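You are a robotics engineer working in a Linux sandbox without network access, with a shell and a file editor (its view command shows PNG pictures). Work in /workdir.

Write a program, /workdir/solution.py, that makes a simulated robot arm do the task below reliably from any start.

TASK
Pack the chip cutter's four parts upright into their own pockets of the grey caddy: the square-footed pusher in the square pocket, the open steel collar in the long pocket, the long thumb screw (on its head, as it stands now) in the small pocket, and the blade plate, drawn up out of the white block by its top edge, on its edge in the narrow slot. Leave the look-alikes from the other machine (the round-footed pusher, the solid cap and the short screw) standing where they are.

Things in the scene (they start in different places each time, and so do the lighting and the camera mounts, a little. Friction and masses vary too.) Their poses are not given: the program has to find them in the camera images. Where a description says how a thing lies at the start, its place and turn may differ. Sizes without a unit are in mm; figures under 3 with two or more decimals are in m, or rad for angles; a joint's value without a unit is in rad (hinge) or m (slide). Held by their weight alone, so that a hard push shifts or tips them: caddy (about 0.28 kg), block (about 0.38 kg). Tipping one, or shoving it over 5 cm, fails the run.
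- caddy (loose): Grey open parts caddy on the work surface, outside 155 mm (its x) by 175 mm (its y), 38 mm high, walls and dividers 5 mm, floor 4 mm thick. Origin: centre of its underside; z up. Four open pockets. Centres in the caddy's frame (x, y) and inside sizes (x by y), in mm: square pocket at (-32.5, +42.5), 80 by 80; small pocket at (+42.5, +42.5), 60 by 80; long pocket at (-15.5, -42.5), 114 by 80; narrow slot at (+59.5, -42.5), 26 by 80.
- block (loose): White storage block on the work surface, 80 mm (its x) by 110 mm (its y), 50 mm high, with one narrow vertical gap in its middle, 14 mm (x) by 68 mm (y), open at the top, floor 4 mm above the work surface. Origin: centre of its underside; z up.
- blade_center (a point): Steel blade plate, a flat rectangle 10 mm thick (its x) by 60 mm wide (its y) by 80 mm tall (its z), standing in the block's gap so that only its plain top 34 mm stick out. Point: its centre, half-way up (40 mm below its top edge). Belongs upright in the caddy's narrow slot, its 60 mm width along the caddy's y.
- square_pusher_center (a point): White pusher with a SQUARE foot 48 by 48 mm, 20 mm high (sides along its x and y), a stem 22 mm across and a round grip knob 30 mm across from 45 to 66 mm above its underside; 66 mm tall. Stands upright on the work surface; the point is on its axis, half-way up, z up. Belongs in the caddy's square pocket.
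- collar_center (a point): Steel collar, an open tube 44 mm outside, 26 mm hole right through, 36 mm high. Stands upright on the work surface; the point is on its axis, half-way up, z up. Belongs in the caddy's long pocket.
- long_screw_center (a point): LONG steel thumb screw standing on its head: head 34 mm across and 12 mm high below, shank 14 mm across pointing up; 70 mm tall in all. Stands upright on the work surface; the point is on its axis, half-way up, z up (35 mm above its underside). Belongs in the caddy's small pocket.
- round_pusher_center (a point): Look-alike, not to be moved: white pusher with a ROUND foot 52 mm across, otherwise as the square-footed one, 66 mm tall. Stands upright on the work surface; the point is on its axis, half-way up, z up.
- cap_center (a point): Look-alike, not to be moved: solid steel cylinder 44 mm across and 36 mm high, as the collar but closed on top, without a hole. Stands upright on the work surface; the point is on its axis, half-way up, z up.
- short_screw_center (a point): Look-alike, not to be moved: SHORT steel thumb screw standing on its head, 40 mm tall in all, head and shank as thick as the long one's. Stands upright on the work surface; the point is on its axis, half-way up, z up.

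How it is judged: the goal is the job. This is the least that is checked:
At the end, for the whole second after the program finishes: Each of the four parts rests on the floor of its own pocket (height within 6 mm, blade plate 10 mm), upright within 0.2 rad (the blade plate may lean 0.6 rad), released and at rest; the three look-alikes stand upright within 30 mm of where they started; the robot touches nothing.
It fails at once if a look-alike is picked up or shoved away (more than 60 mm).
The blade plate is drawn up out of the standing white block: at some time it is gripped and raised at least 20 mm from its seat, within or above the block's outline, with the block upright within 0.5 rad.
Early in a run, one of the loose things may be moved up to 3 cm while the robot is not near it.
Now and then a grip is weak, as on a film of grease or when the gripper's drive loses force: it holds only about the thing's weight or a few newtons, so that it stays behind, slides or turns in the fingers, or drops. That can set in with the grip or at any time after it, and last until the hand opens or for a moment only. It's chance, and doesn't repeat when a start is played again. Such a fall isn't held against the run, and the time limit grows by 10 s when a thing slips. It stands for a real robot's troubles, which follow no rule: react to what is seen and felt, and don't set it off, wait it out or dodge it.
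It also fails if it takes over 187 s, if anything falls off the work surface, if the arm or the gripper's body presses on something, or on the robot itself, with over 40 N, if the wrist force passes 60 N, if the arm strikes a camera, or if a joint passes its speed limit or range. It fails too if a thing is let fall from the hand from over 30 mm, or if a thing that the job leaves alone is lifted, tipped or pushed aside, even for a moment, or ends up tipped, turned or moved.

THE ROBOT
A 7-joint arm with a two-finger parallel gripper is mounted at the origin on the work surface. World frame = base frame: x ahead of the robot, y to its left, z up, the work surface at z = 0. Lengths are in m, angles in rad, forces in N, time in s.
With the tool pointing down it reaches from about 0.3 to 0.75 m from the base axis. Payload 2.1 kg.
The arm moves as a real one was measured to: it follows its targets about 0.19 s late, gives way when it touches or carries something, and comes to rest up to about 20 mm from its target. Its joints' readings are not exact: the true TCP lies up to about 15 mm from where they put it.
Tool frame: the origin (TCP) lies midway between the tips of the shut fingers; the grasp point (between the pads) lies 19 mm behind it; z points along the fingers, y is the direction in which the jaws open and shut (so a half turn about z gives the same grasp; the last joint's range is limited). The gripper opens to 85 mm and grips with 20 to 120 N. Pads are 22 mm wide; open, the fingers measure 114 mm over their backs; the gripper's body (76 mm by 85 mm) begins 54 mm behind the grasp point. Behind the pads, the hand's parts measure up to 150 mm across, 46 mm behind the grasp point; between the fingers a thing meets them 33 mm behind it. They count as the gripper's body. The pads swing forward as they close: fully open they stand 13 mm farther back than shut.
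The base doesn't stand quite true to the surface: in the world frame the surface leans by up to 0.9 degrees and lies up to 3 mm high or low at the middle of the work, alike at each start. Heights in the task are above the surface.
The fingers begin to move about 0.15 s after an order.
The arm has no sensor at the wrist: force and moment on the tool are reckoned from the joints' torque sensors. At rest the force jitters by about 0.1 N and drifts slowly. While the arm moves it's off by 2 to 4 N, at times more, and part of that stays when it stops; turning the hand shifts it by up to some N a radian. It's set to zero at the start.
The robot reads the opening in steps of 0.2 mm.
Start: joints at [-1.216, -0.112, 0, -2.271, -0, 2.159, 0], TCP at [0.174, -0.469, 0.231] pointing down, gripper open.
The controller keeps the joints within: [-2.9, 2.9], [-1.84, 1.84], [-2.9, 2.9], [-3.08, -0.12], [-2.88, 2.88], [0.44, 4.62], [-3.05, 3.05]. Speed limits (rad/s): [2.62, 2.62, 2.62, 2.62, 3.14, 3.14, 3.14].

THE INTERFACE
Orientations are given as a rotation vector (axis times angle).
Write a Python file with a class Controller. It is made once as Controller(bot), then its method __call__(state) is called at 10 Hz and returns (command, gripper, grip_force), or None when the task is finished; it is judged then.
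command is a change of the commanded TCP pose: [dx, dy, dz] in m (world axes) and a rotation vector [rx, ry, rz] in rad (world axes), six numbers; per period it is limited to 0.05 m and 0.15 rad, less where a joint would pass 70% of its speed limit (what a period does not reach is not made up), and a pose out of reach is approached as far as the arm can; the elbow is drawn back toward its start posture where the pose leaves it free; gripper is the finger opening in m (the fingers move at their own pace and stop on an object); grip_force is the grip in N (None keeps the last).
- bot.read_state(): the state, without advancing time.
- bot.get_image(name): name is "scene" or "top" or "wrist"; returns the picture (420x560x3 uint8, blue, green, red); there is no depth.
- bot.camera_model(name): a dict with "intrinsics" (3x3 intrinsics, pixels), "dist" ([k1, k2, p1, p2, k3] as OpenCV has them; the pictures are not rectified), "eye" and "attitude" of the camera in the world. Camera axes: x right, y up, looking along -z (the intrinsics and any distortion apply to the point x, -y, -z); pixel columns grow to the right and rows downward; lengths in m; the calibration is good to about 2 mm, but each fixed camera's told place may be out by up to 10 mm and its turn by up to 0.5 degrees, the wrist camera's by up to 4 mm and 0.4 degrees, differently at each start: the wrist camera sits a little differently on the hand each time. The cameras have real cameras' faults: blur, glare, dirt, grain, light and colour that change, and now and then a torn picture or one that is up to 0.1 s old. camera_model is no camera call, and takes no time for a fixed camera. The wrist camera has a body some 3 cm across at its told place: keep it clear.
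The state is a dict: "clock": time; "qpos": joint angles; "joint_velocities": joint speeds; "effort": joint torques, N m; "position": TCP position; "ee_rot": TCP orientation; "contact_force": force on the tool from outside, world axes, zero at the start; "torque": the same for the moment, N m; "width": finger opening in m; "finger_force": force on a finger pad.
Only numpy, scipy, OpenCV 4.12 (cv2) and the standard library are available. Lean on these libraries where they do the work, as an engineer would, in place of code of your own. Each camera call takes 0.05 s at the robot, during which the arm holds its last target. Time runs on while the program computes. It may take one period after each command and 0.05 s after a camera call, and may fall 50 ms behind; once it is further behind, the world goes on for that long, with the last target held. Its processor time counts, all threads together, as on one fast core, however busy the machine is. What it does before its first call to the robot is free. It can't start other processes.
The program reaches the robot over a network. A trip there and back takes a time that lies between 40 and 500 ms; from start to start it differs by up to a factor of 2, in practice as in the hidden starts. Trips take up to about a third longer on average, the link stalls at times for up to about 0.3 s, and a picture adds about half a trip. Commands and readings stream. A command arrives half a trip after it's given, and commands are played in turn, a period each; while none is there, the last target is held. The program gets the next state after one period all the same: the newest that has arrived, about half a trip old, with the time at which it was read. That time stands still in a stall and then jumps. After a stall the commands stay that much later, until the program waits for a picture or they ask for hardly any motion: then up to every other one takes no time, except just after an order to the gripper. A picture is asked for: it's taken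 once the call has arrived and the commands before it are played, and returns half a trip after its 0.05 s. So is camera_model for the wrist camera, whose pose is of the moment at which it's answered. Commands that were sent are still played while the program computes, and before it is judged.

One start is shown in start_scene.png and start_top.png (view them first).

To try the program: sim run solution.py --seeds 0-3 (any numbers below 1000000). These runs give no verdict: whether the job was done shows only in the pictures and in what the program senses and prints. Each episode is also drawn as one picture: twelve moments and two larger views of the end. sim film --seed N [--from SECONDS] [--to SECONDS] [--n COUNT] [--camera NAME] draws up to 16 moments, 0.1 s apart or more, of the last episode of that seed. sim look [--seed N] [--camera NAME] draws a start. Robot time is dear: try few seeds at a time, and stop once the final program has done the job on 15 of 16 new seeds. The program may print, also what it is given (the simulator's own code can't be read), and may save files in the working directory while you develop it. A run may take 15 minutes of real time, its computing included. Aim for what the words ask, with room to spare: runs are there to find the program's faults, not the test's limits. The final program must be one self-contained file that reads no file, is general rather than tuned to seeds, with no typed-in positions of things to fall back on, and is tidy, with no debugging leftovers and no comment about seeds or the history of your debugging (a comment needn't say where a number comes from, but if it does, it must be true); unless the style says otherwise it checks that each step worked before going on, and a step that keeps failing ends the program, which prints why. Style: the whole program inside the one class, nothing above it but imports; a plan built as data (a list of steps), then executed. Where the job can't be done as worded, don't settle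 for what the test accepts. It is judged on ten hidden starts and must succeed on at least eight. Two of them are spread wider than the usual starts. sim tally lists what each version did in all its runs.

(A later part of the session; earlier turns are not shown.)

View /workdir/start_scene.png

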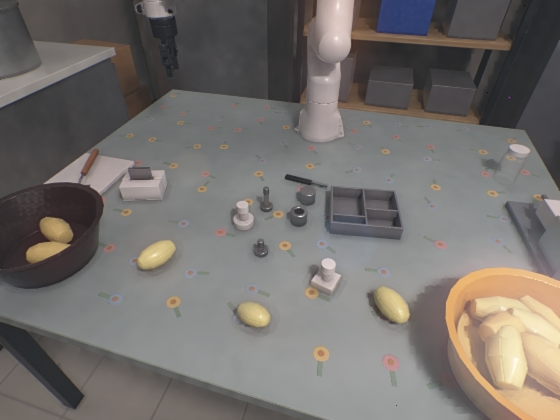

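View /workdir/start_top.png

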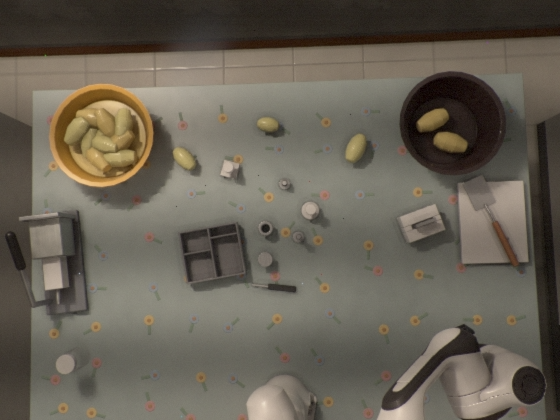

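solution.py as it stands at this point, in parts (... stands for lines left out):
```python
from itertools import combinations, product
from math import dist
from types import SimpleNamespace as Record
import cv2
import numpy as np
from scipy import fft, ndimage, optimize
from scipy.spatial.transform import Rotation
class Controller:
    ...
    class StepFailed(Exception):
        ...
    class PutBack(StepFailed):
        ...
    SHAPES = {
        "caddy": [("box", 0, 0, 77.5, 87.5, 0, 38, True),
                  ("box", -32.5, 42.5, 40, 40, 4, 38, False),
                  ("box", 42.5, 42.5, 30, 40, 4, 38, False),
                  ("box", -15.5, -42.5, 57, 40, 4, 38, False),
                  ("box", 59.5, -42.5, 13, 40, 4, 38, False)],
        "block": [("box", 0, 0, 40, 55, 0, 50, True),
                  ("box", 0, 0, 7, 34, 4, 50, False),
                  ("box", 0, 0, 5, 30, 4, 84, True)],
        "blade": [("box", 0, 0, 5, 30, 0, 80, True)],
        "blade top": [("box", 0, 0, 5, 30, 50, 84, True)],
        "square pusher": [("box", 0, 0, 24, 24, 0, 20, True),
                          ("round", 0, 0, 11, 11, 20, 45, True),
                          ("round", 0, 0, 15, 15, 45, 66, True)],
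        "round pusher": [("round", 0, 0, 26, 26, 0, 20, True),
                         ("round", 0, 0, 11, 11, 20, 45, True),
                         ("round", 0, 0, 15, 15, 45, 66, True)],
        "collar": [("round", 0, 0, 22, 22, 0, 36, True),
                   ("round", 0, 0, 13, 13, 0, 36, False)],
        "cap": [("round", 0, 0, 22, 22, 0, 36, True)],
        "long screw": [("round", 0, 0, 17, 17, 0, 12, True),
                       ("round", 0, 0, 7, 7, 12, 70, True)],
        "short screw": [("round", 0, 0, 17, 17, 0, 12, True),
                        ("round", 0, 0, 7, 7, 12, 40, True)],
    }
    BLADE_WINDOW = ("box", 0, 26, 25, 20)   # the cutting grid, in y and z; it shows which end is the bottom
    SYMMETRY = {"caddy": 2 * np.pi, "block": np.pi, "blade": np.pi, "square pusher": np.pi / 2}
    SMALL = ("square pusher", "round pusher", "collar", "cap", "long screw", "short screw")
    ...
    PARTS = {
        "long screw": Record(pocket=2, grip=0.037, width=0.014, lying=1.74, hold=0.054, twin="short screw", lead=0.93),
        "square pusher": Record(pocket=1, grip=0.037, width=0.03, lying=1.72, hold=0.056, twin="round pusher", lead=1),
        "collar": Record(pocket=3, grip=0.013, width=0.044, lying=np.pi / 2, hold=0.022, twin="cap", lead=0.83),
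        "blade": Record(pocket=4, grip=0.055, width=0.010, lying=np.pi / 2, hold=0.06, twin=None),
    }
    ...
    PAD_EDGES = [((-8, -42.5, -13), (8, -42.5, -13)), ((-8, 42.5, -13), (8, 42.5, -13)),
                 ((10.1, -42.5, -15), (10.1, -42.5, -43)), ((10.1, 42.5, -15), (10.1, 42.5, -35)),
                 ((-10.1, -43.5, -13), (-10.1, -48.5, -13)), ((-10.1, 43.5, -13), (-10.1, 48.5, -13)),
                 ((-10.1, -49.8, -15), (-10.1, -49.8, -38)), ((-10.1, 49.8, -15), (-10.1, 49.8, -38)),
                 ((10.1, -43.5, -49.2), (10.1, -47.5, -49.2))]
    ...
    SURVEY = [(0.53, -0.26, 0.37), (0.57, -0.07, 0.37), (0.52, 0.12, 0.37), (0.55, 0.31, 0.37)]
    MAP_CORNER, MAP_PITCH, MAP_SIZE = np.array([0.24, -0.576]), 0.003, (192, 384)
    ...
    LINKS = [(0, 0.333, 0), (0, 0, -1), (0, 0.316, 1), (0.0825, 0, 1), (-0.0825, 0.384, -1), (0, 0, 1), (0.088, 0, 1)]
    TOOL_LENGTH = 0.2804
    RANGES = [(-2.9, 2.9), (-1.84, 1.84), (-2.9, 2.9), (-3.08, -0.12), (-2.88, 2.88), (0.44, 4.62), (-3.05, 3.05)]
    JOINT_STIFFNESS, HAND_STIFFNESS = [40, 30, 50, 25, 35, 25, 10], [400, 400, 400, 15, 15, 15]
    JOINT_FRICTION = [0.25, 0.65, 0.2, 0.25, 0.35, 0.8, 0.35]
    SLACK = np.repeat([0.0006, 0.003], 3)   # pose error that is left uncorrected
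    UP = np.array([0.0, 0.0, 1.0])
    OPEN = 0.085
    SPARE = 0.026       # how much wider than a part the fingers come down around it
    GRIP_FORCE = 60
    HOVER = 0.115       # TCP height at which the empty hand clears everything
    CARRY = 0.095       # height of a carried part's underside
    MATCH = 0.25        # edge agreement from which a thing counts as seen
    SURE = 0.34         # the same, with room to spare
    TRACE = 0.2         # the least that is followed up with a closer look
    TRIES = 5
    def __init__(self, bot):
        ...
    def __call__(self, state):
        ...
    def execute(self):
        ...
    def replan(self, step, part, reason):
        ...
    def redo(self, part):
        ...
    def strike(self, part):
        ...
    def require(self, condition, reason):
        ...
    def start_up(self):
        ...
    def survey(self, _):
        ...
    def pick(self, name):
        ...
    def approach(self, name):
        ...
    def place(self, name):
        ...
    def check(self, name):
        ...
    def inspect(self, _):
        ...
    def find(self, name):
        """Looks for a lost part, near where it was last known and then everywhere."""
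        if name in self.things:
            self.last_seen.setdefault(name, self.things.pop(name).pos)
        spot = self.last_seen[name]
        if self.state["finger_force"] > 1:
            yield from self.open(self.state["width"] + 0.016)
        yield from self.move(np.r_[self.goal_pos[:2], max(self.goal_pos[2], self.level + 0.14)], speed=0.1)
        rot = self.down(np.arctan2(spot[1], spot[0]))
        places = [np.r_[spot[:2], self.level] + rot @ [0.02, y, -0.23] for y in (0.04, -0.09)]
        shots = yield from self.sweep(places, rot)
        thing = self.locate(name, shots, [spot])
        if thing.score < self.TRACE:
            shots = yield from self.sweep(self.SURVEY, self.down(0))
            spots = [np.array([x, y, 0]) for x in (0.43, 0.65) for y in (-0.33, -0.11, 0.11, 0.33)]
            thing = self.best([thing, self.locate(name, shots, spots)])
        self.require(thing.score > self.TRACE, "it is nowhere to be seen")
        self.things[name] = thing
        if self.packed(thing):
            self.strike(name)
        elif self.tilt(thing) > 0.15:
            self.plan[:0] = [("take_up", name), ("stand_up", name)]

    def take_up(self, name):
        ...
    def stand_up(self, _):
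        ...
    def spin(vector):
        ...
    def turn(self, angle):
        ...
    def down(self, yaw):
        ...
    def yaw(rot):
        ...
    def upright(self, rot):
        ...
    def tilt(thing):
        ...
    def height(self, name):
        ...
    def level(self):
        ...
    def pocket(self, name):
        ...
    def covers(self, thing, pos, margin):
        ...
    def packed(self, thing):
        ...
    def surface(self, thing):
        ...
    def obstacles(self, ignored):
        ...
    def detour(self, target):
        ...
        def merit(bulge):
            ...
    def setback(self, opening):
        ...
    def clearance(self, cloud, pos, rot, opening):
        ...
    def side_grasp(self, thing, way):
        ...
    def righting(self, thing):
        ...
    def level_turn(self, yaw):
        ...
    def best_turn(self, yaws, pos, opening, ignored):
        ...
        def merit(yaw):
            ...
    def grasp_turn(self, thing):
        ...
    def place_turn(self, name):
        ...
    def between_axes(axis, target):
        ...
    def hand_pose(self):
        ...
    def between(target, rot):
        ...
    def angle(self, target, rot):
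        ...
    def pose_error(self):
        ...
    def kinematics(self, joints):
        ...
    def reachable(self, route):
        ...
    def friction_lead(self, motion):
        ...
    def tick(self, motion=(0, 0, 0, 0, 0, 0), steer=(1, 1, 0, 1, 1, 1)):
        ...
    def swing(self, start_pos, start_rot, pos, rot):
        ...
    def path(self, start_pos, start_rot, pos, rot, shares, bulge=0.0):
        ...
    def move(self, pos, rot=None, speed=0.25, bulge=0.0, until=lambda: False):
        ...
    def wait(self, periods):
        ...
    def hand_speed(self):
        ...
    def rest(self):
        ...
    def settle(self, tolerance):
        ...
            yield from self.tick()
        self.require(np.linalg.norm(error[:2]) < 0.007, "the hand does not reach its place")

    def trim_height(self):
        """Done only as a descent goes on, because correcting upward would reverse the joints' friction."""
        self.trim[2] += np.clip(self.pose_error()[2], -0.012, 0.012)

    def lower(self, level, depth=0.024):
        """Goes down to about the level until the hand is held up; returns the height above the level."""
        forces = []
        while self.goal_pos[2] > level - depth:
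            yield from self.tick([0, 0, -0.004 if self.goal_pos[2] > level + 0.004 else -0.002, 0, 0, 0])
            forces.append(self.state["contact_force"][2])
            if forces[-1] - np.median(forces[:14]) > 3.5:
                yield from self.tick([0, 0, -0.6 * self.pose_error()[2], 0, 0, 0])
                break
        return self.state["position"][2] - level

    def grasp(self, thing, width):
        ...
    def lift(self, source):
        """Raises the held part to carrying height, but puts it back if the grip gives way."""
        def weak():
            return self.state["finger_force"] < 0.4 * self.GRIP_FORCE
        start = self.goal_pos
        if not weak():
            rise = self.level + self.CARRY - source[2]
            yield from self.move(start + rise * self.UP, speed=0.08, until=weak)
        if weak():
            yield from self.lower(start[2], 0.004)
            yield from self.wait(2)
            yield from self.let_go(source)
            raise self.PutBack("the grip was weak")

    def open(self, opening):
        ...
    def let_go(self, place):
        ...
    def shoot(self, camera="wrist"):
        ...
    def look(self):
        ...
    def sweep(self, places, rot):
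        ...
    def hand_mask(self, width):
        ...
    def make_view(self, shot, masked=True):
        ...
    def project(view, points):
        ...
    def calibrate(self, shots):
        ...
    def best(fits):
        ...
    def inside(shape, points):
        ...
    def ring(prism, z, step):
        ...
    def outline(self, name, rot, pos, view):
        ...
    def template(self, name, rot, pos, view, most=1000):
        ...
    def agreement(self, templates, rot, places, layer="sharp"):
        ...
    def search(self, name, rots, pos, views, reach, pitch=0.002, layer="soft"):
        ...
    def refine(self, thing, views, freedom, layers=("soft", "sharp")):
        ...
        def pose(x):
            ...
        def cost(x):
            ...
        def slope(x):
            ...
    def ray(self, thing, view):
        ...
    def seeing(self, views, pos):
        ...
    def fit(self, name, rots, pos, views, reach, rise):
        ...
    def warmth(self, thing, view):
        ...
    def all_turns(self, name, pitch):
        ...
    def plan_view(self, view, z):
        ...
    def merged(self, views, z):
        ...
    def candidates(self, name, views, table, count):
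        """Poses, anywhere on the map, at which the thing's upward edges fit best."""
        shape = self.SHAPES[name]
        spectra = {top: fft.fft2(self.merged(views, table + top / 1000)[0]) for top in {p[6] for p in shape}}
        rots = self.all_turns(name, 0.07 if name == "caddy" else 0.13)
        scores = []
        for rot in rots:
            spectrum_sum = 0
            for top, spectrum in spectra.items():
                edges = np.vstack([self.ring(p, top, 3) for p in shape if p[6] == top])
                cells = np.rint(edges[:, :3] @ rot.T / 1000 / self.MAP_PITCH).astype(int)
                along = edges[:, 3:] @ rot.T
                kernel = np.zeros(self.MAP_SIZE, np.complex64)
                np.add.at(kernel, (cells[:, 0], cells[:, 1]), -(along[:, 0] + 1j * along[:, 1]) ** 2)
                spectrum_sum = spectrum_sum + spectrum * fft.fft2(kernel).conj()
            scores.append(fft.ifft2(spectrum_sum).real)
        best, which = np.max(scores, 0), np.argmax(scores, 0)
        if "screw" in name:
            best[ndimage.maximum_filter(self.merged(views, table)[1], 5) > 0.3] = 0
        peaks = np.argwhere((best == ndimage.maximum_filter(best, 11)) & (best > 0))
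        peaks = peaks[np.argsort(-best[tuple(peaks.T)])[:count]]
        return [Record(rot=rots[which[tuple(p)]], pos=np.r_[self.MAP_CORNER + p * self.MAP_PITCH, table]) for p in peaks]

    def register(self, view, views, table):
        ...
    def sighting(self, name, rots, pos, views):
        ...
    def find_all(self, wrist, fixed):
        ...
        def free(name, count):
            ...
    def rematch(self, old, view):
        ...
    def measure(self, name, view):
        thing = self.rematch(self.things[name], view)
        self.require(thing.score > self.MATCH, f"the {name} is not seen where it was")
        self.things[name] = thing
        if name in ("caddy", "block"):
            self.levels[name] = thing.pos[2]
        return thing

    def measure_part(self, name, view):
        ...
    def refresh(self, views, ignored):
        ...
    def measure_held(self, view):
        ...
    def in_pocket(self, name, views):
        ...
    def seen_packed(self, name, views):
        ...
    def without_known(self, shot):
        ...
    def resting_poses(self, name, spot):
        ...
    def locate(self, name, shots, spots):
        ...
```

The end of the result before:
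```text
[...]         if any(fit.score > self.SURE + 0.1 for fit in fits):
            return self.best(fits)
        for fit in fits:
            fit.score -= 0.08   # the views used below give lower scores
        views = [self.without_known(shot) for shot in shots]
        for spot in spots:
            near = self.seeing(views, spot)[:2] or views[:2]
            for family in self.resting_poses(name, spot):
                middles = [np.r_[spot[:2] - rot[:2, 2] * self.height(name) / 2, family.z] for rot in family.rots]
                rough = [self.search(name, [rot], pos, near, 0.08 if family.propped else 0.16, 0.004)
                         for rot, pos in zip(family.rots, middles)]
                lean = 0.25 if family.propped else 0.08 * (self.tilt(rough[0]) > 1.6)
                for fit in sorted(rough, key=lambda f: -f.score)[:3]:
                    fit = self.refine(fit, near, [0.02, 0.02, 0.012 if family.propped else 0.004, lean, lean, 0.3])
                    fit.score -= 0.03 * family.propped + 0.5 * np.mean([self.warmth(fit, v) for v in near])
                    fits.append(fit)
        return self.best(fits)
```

```bash
cd /workdir && python3 - <<'E'
s=open('solution.py').read()
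def rep(a,b):
    global s
    assert s.count(a)==1,a
    s=s.replace(a,b)
rep('def lower(self, level, depth=0.024):','def lower(self, level, depth=0.024, force=3.5):')
rep('np.median(forces[:14]) > 3.5:','np.median(forces[:14]) > force:')
rep('''            yield from self.lower(start[2], 0.004)
            yield from self.wait(2)
''','''            yield from self.lower(start[2], 0.004, force=8)
            yield from self.rest()
''')
rep('''        return [Record(rot=rots[which[tuple(p)]], pos=np.r_[self.MAP_CORNER + p * self.MAP_PITCH, table]) for p in peaks]
''','''        return [Record(rot=rots[which[tuple(p)]], pos=np.r_[self.MAP_CORNER + p * self.MAP_PITCH, table])
                for p in peaks]
''')
rep('''        self.things[name] = thing
        if self.packed(thing):
            self.strike(name)
''','''        self.things[name] = thing
        if thing.score > self.MATCH:
            self.last_seen[name] = thing.pos
        if self.packed(thing):
            self.strike(name)
''')
open('solution.py','w').write(s)
E
awk 'length>120' solution.py; sed -n 848,885p solution.py; time sim run solution.py --seeds 100-103
```

```text
            x = optimize.minimize(cost, x, jac=slope, method="L-BFGS-B",
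                                  options=dict(maxiter=15, maxls=5, ftol=2e-4)).x
        rot, pos = pose(x)
        return Record(name=thing.name, rot=rot, pos=pos, score=self.agreement(templates, rot, pos[None])[0])

    def ray(self, thing, view):
        """The shift, per unit of z, that changes a thing's size in the view but not its place."""
        sight = thing.pos + thing.rot[:, 2] * (0.03 if thing.name != "pads" else -0.03) - view.eye
        return sight / sight[2]

    def seeing(self, views, pos):
        pixels = [np.int32(self.project(v, pos + 0.03 * self.UP)) for v in views]
        return [v for v, (col, row) in zip(views, pixels)
                if 12 < col < 548 and 5 < row < 400 and v.sharp[row, col, 2] > 0]

    def fit(self, name, rots, pos, views, reach, rise):
        """The pose of an upright thing within reach of pos, whose height is known to about rise."""
        views = self.seeing(views, pos) or views[:1]
        tilt = 0.015 if name == "caddy" else 0
        freedom = [0.02, 0.02, rise, tilt, tilt, 0.3 if name in self.SYMMETRY else 0]
        thing = self.refine(self.search(name, rots, pos, views, reach), views, freedom)
        thing.score -= 0.5 * np.mean([self.warmth(thing, view) for view in views])
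        return thing

    def warmth(self, thing, view):
        """Warm colour in a supposed screw: it gives away the table's printed flowers, whose edges are alike."""
        if "screw" not in thing.name:
            return 0
        return cv2.remap(view.soft, np.float32([[self.project(view, thing.pos)]]), None, cv2.INTER_LINEAR)[0, 0, 3]

    def all_turns(self, name, pitch):
        return [self.turn(a) for a in np.arange(0, self.SYMMETRY.get(name, pitch) - 1e-6, pitch)]

    # ---------------------------------------------------------------- finding things

    def plan_view(self, view, z):
        """The view carried onto the map at height z: edge field, validity and warm colour."""
        cells = np.c_[np.eye(3)[:, [1, 0]] * self.MAP_PITCH, np.r_[self.MAP_CORNER, z] - view.eye]
seed 100: ran (96.69 s, 4.71 s of it while the program computed)
  peaks (forces smoothed over 0.04 s; joint_speed as a share of its limit): {'wrist_N': 10.33, 'joint_speed': 0.38}
  printed:
    All four parts are packed.
seed 101: ran (89.73 s, 4.77 s of it while the program computed)
  peaks (forces smoothed over 0.04 s; joint_speed as a share of its limit): {'wrist_N': 9.38, 'joint_speed': 0.4}
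  printed:
    All four parts are packed.
seed 102: ran (93.09 s, 4.77 s of it while the program computed)
  peaks (forces smoothed over 0.04 s; joint_speed as a share of its limit): {'wrist_N': 4.63, 'joint_speed': 0.33}
  printed:
    All four parts are packed.
seed 103: ran (91.38 s, 4.72 s of it while the program computed)
  peaks (forces smoothed over 0.04 s; joint_speed as a share of its limit): {'wrist_N': 8.54, 'joint_speed': 0.4}
  printed:
    All four parts are packed.
seed 100 drawn, picture: /workdir/pics/film_30_100.png
seed 101 drawn, picture: /workdir/pics/film_30_101.png
seed 102 drawn, picture: /workdir/pics/film_30_102.png
seed 103 drawn, picture: /workdir/pics/film_30_103.png
4 run

real	1m34.915s
user	0m0.028s
sys	0m0.012s
```

View /workdir/pics/film_30_100.png

View /workdir/pics/film_30_101.png

View /workdir/pics/film_30_102.png

View /workdir/pics/film_30_103.png

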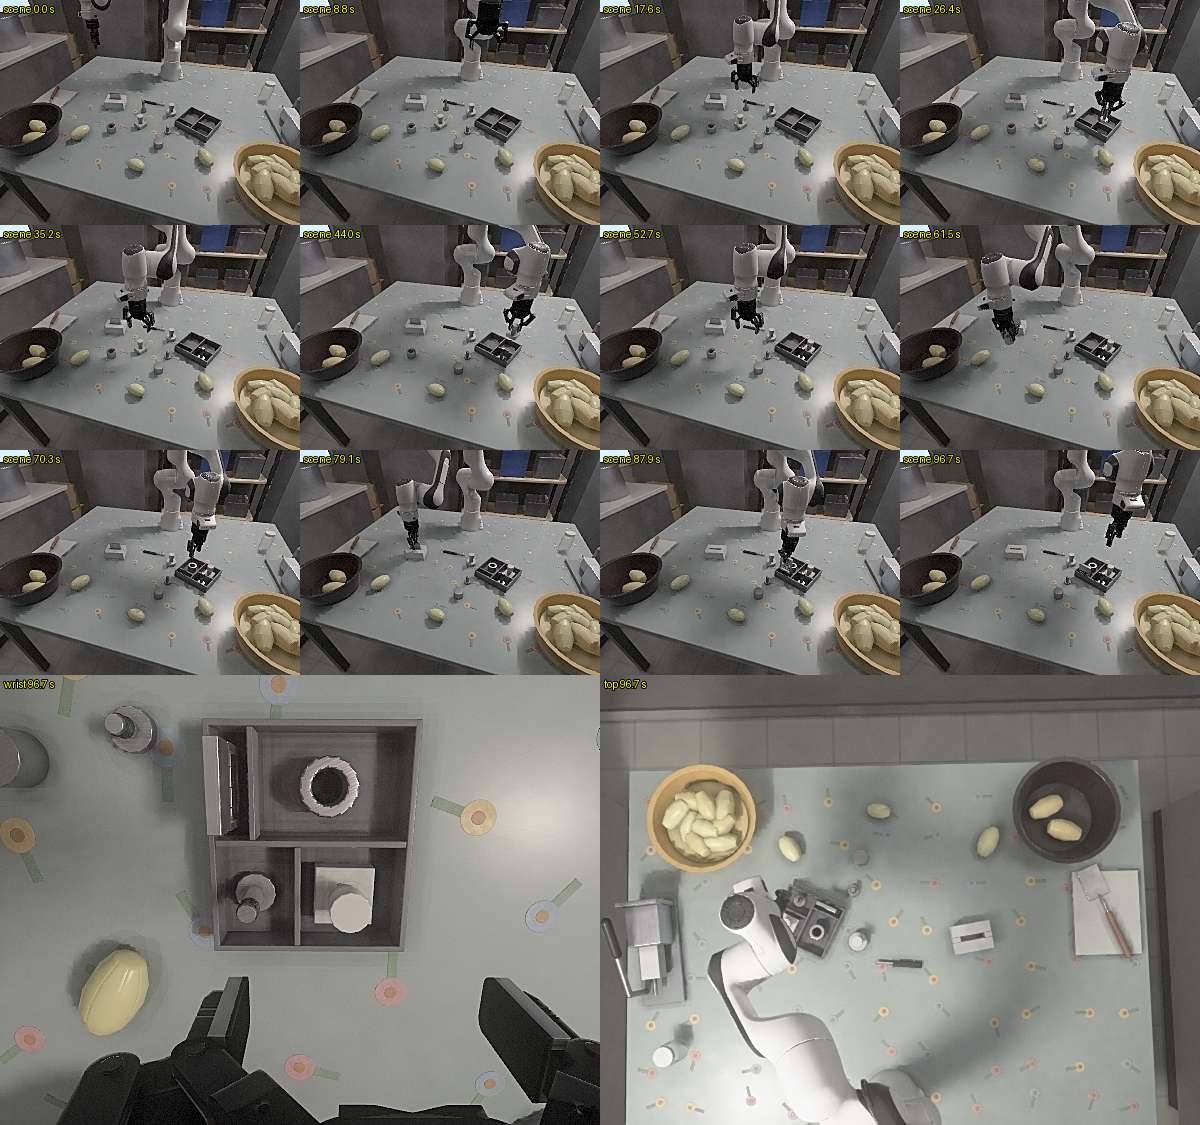

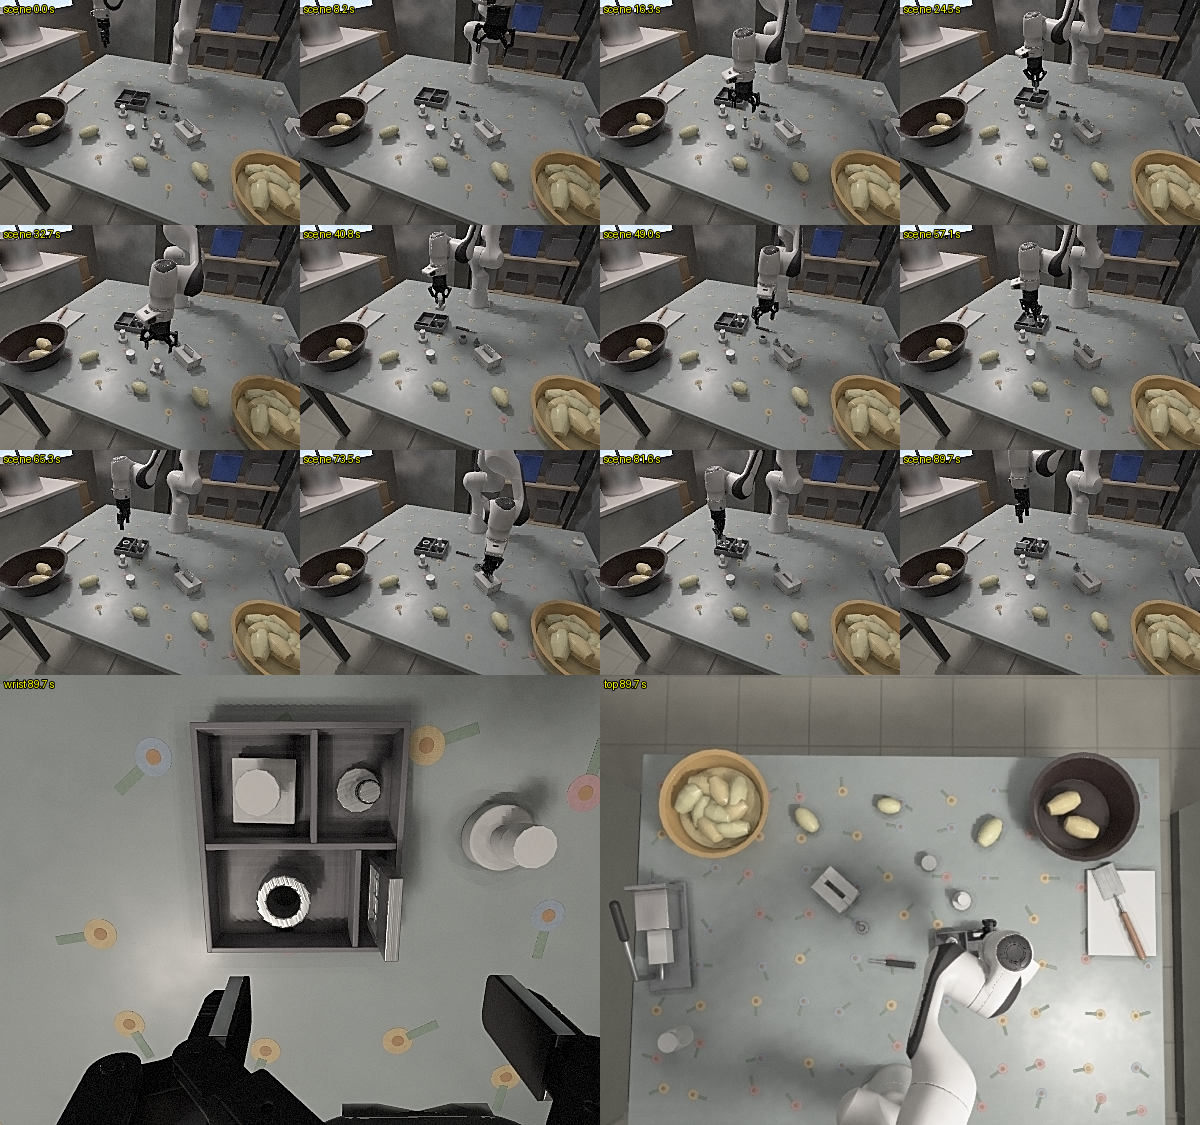

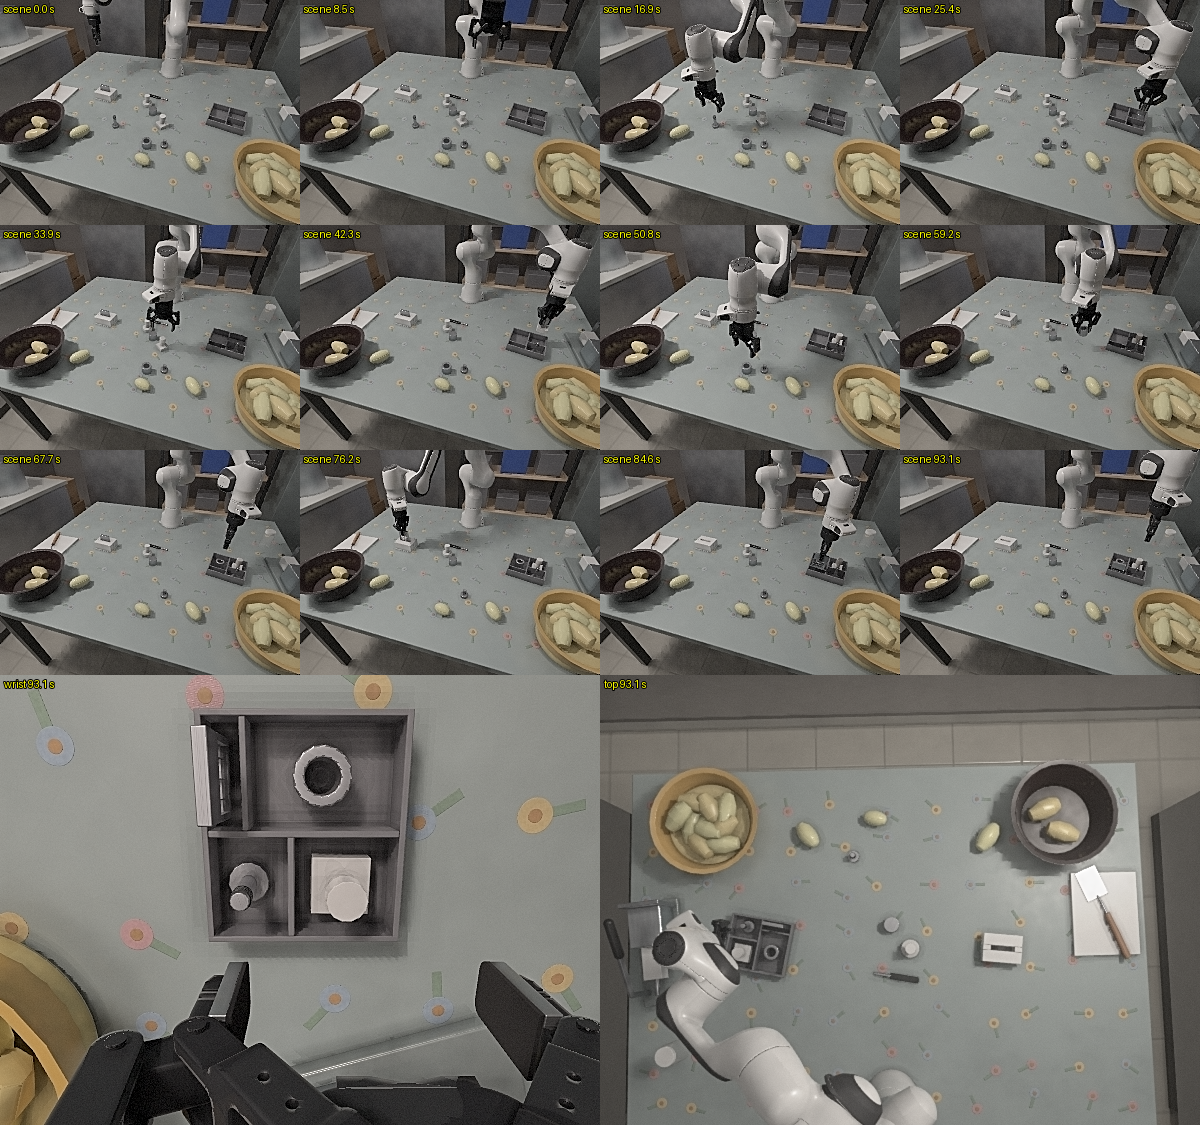

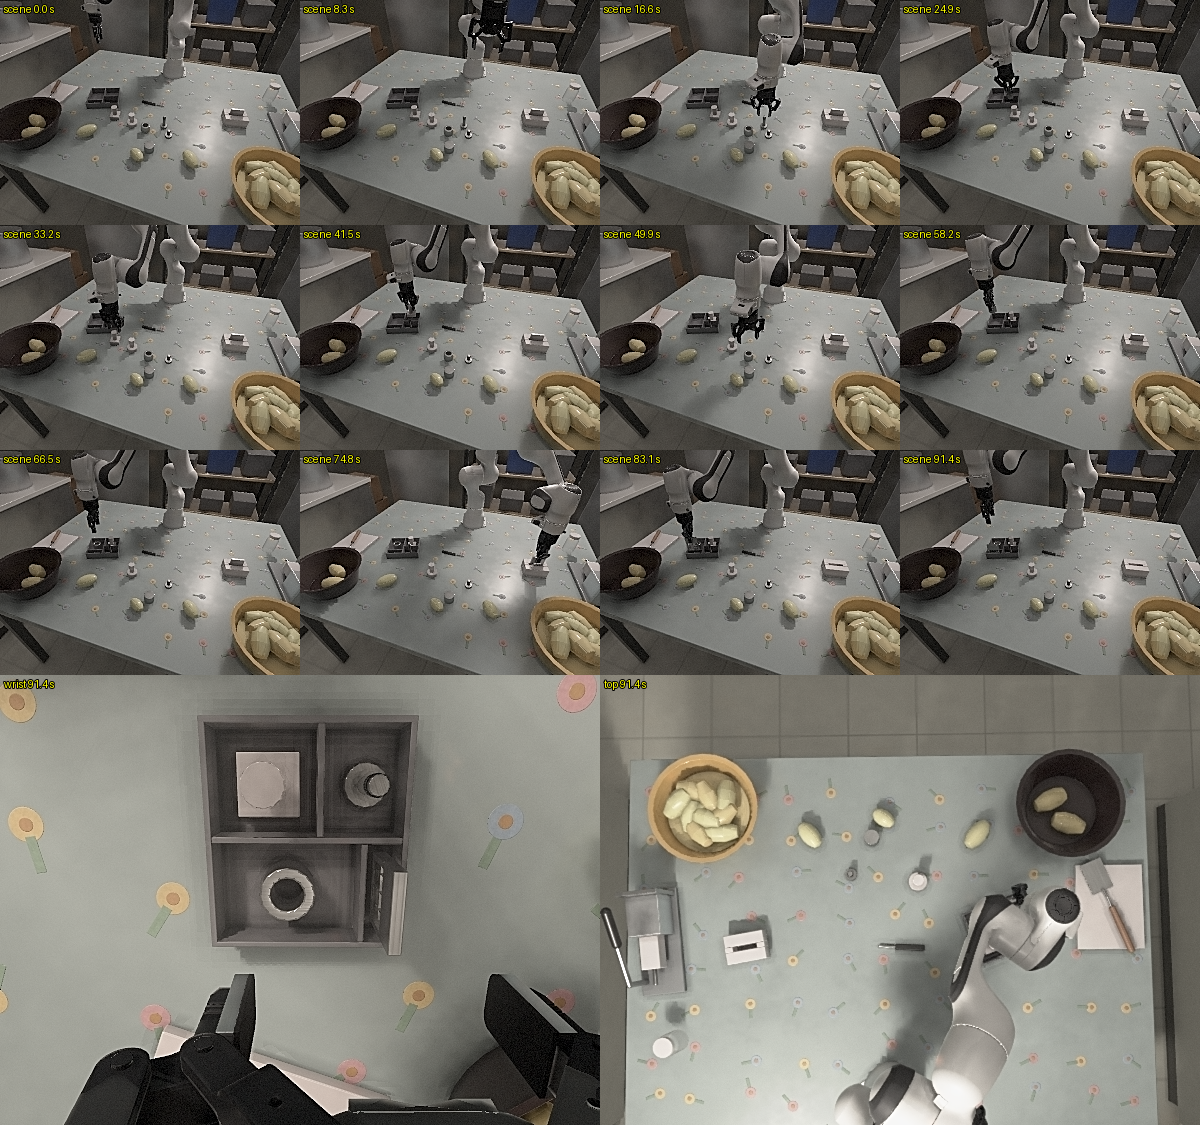

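```bash
cd /workdir && sim run solution.py --seeds 104-107
```

```text
seed 104: ran (95.4 s, 4.58 s of it while the program computed)
  peaks (forces smoothed over 0.04 s; joint_speed as a share of its limit): {'wrist_N': 8.13, 'joint_speed': 0.32}
  printed:
    All four parts are packed.
seed 105: ran (100.34 s, 4.74 s of it while the program computed)
  peaks (forces smoothed over 0.04 s; joint_speed as a share of its limit): {'wrist_N': 13.27, 'joint_speed': 0.34}
  printed:
    All four parts are packed.
seed 106: ran (112.87 s, 6.41 s of it while the program computed)
  peaks (forces smoothed over 0.04 s; joint_speed as a share of its limit): {'wrist_N': 7.63, 'joint_speed': 0.36}
  printed:
    11.5 s: 'survey' failed: the square pusher is not found
    71.3 s: 'pick collar' failed: the grip was weak
    All four parts are packed.
seed 107: ran (94.85 s, 4.32 s of it while the program computed)
  peaks (forces smoothed over 0.04 s; joint_speed as a share of its limit): {'wrist_N': 8.16, 'joint_speed': 0.38}
  printed:
    All four parts are packed.
seed 104 drawn, picture: /workdir/pics/film_34_104.png
seed 105 drawn, picture: /workdir/pics/film_34_105.png
seed 106 drawn, picture: /workdir/pics/film_34_106.png
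seed 107 drawn, picture: /workdir/pics/film_34_107.png
4 run
```

View /workdir/pics/film_34_104.png

View /workdir/pics/film_34_105.png

View /workdir/pics/film_34_106.png

View /workdir/pics/film_34_107.png

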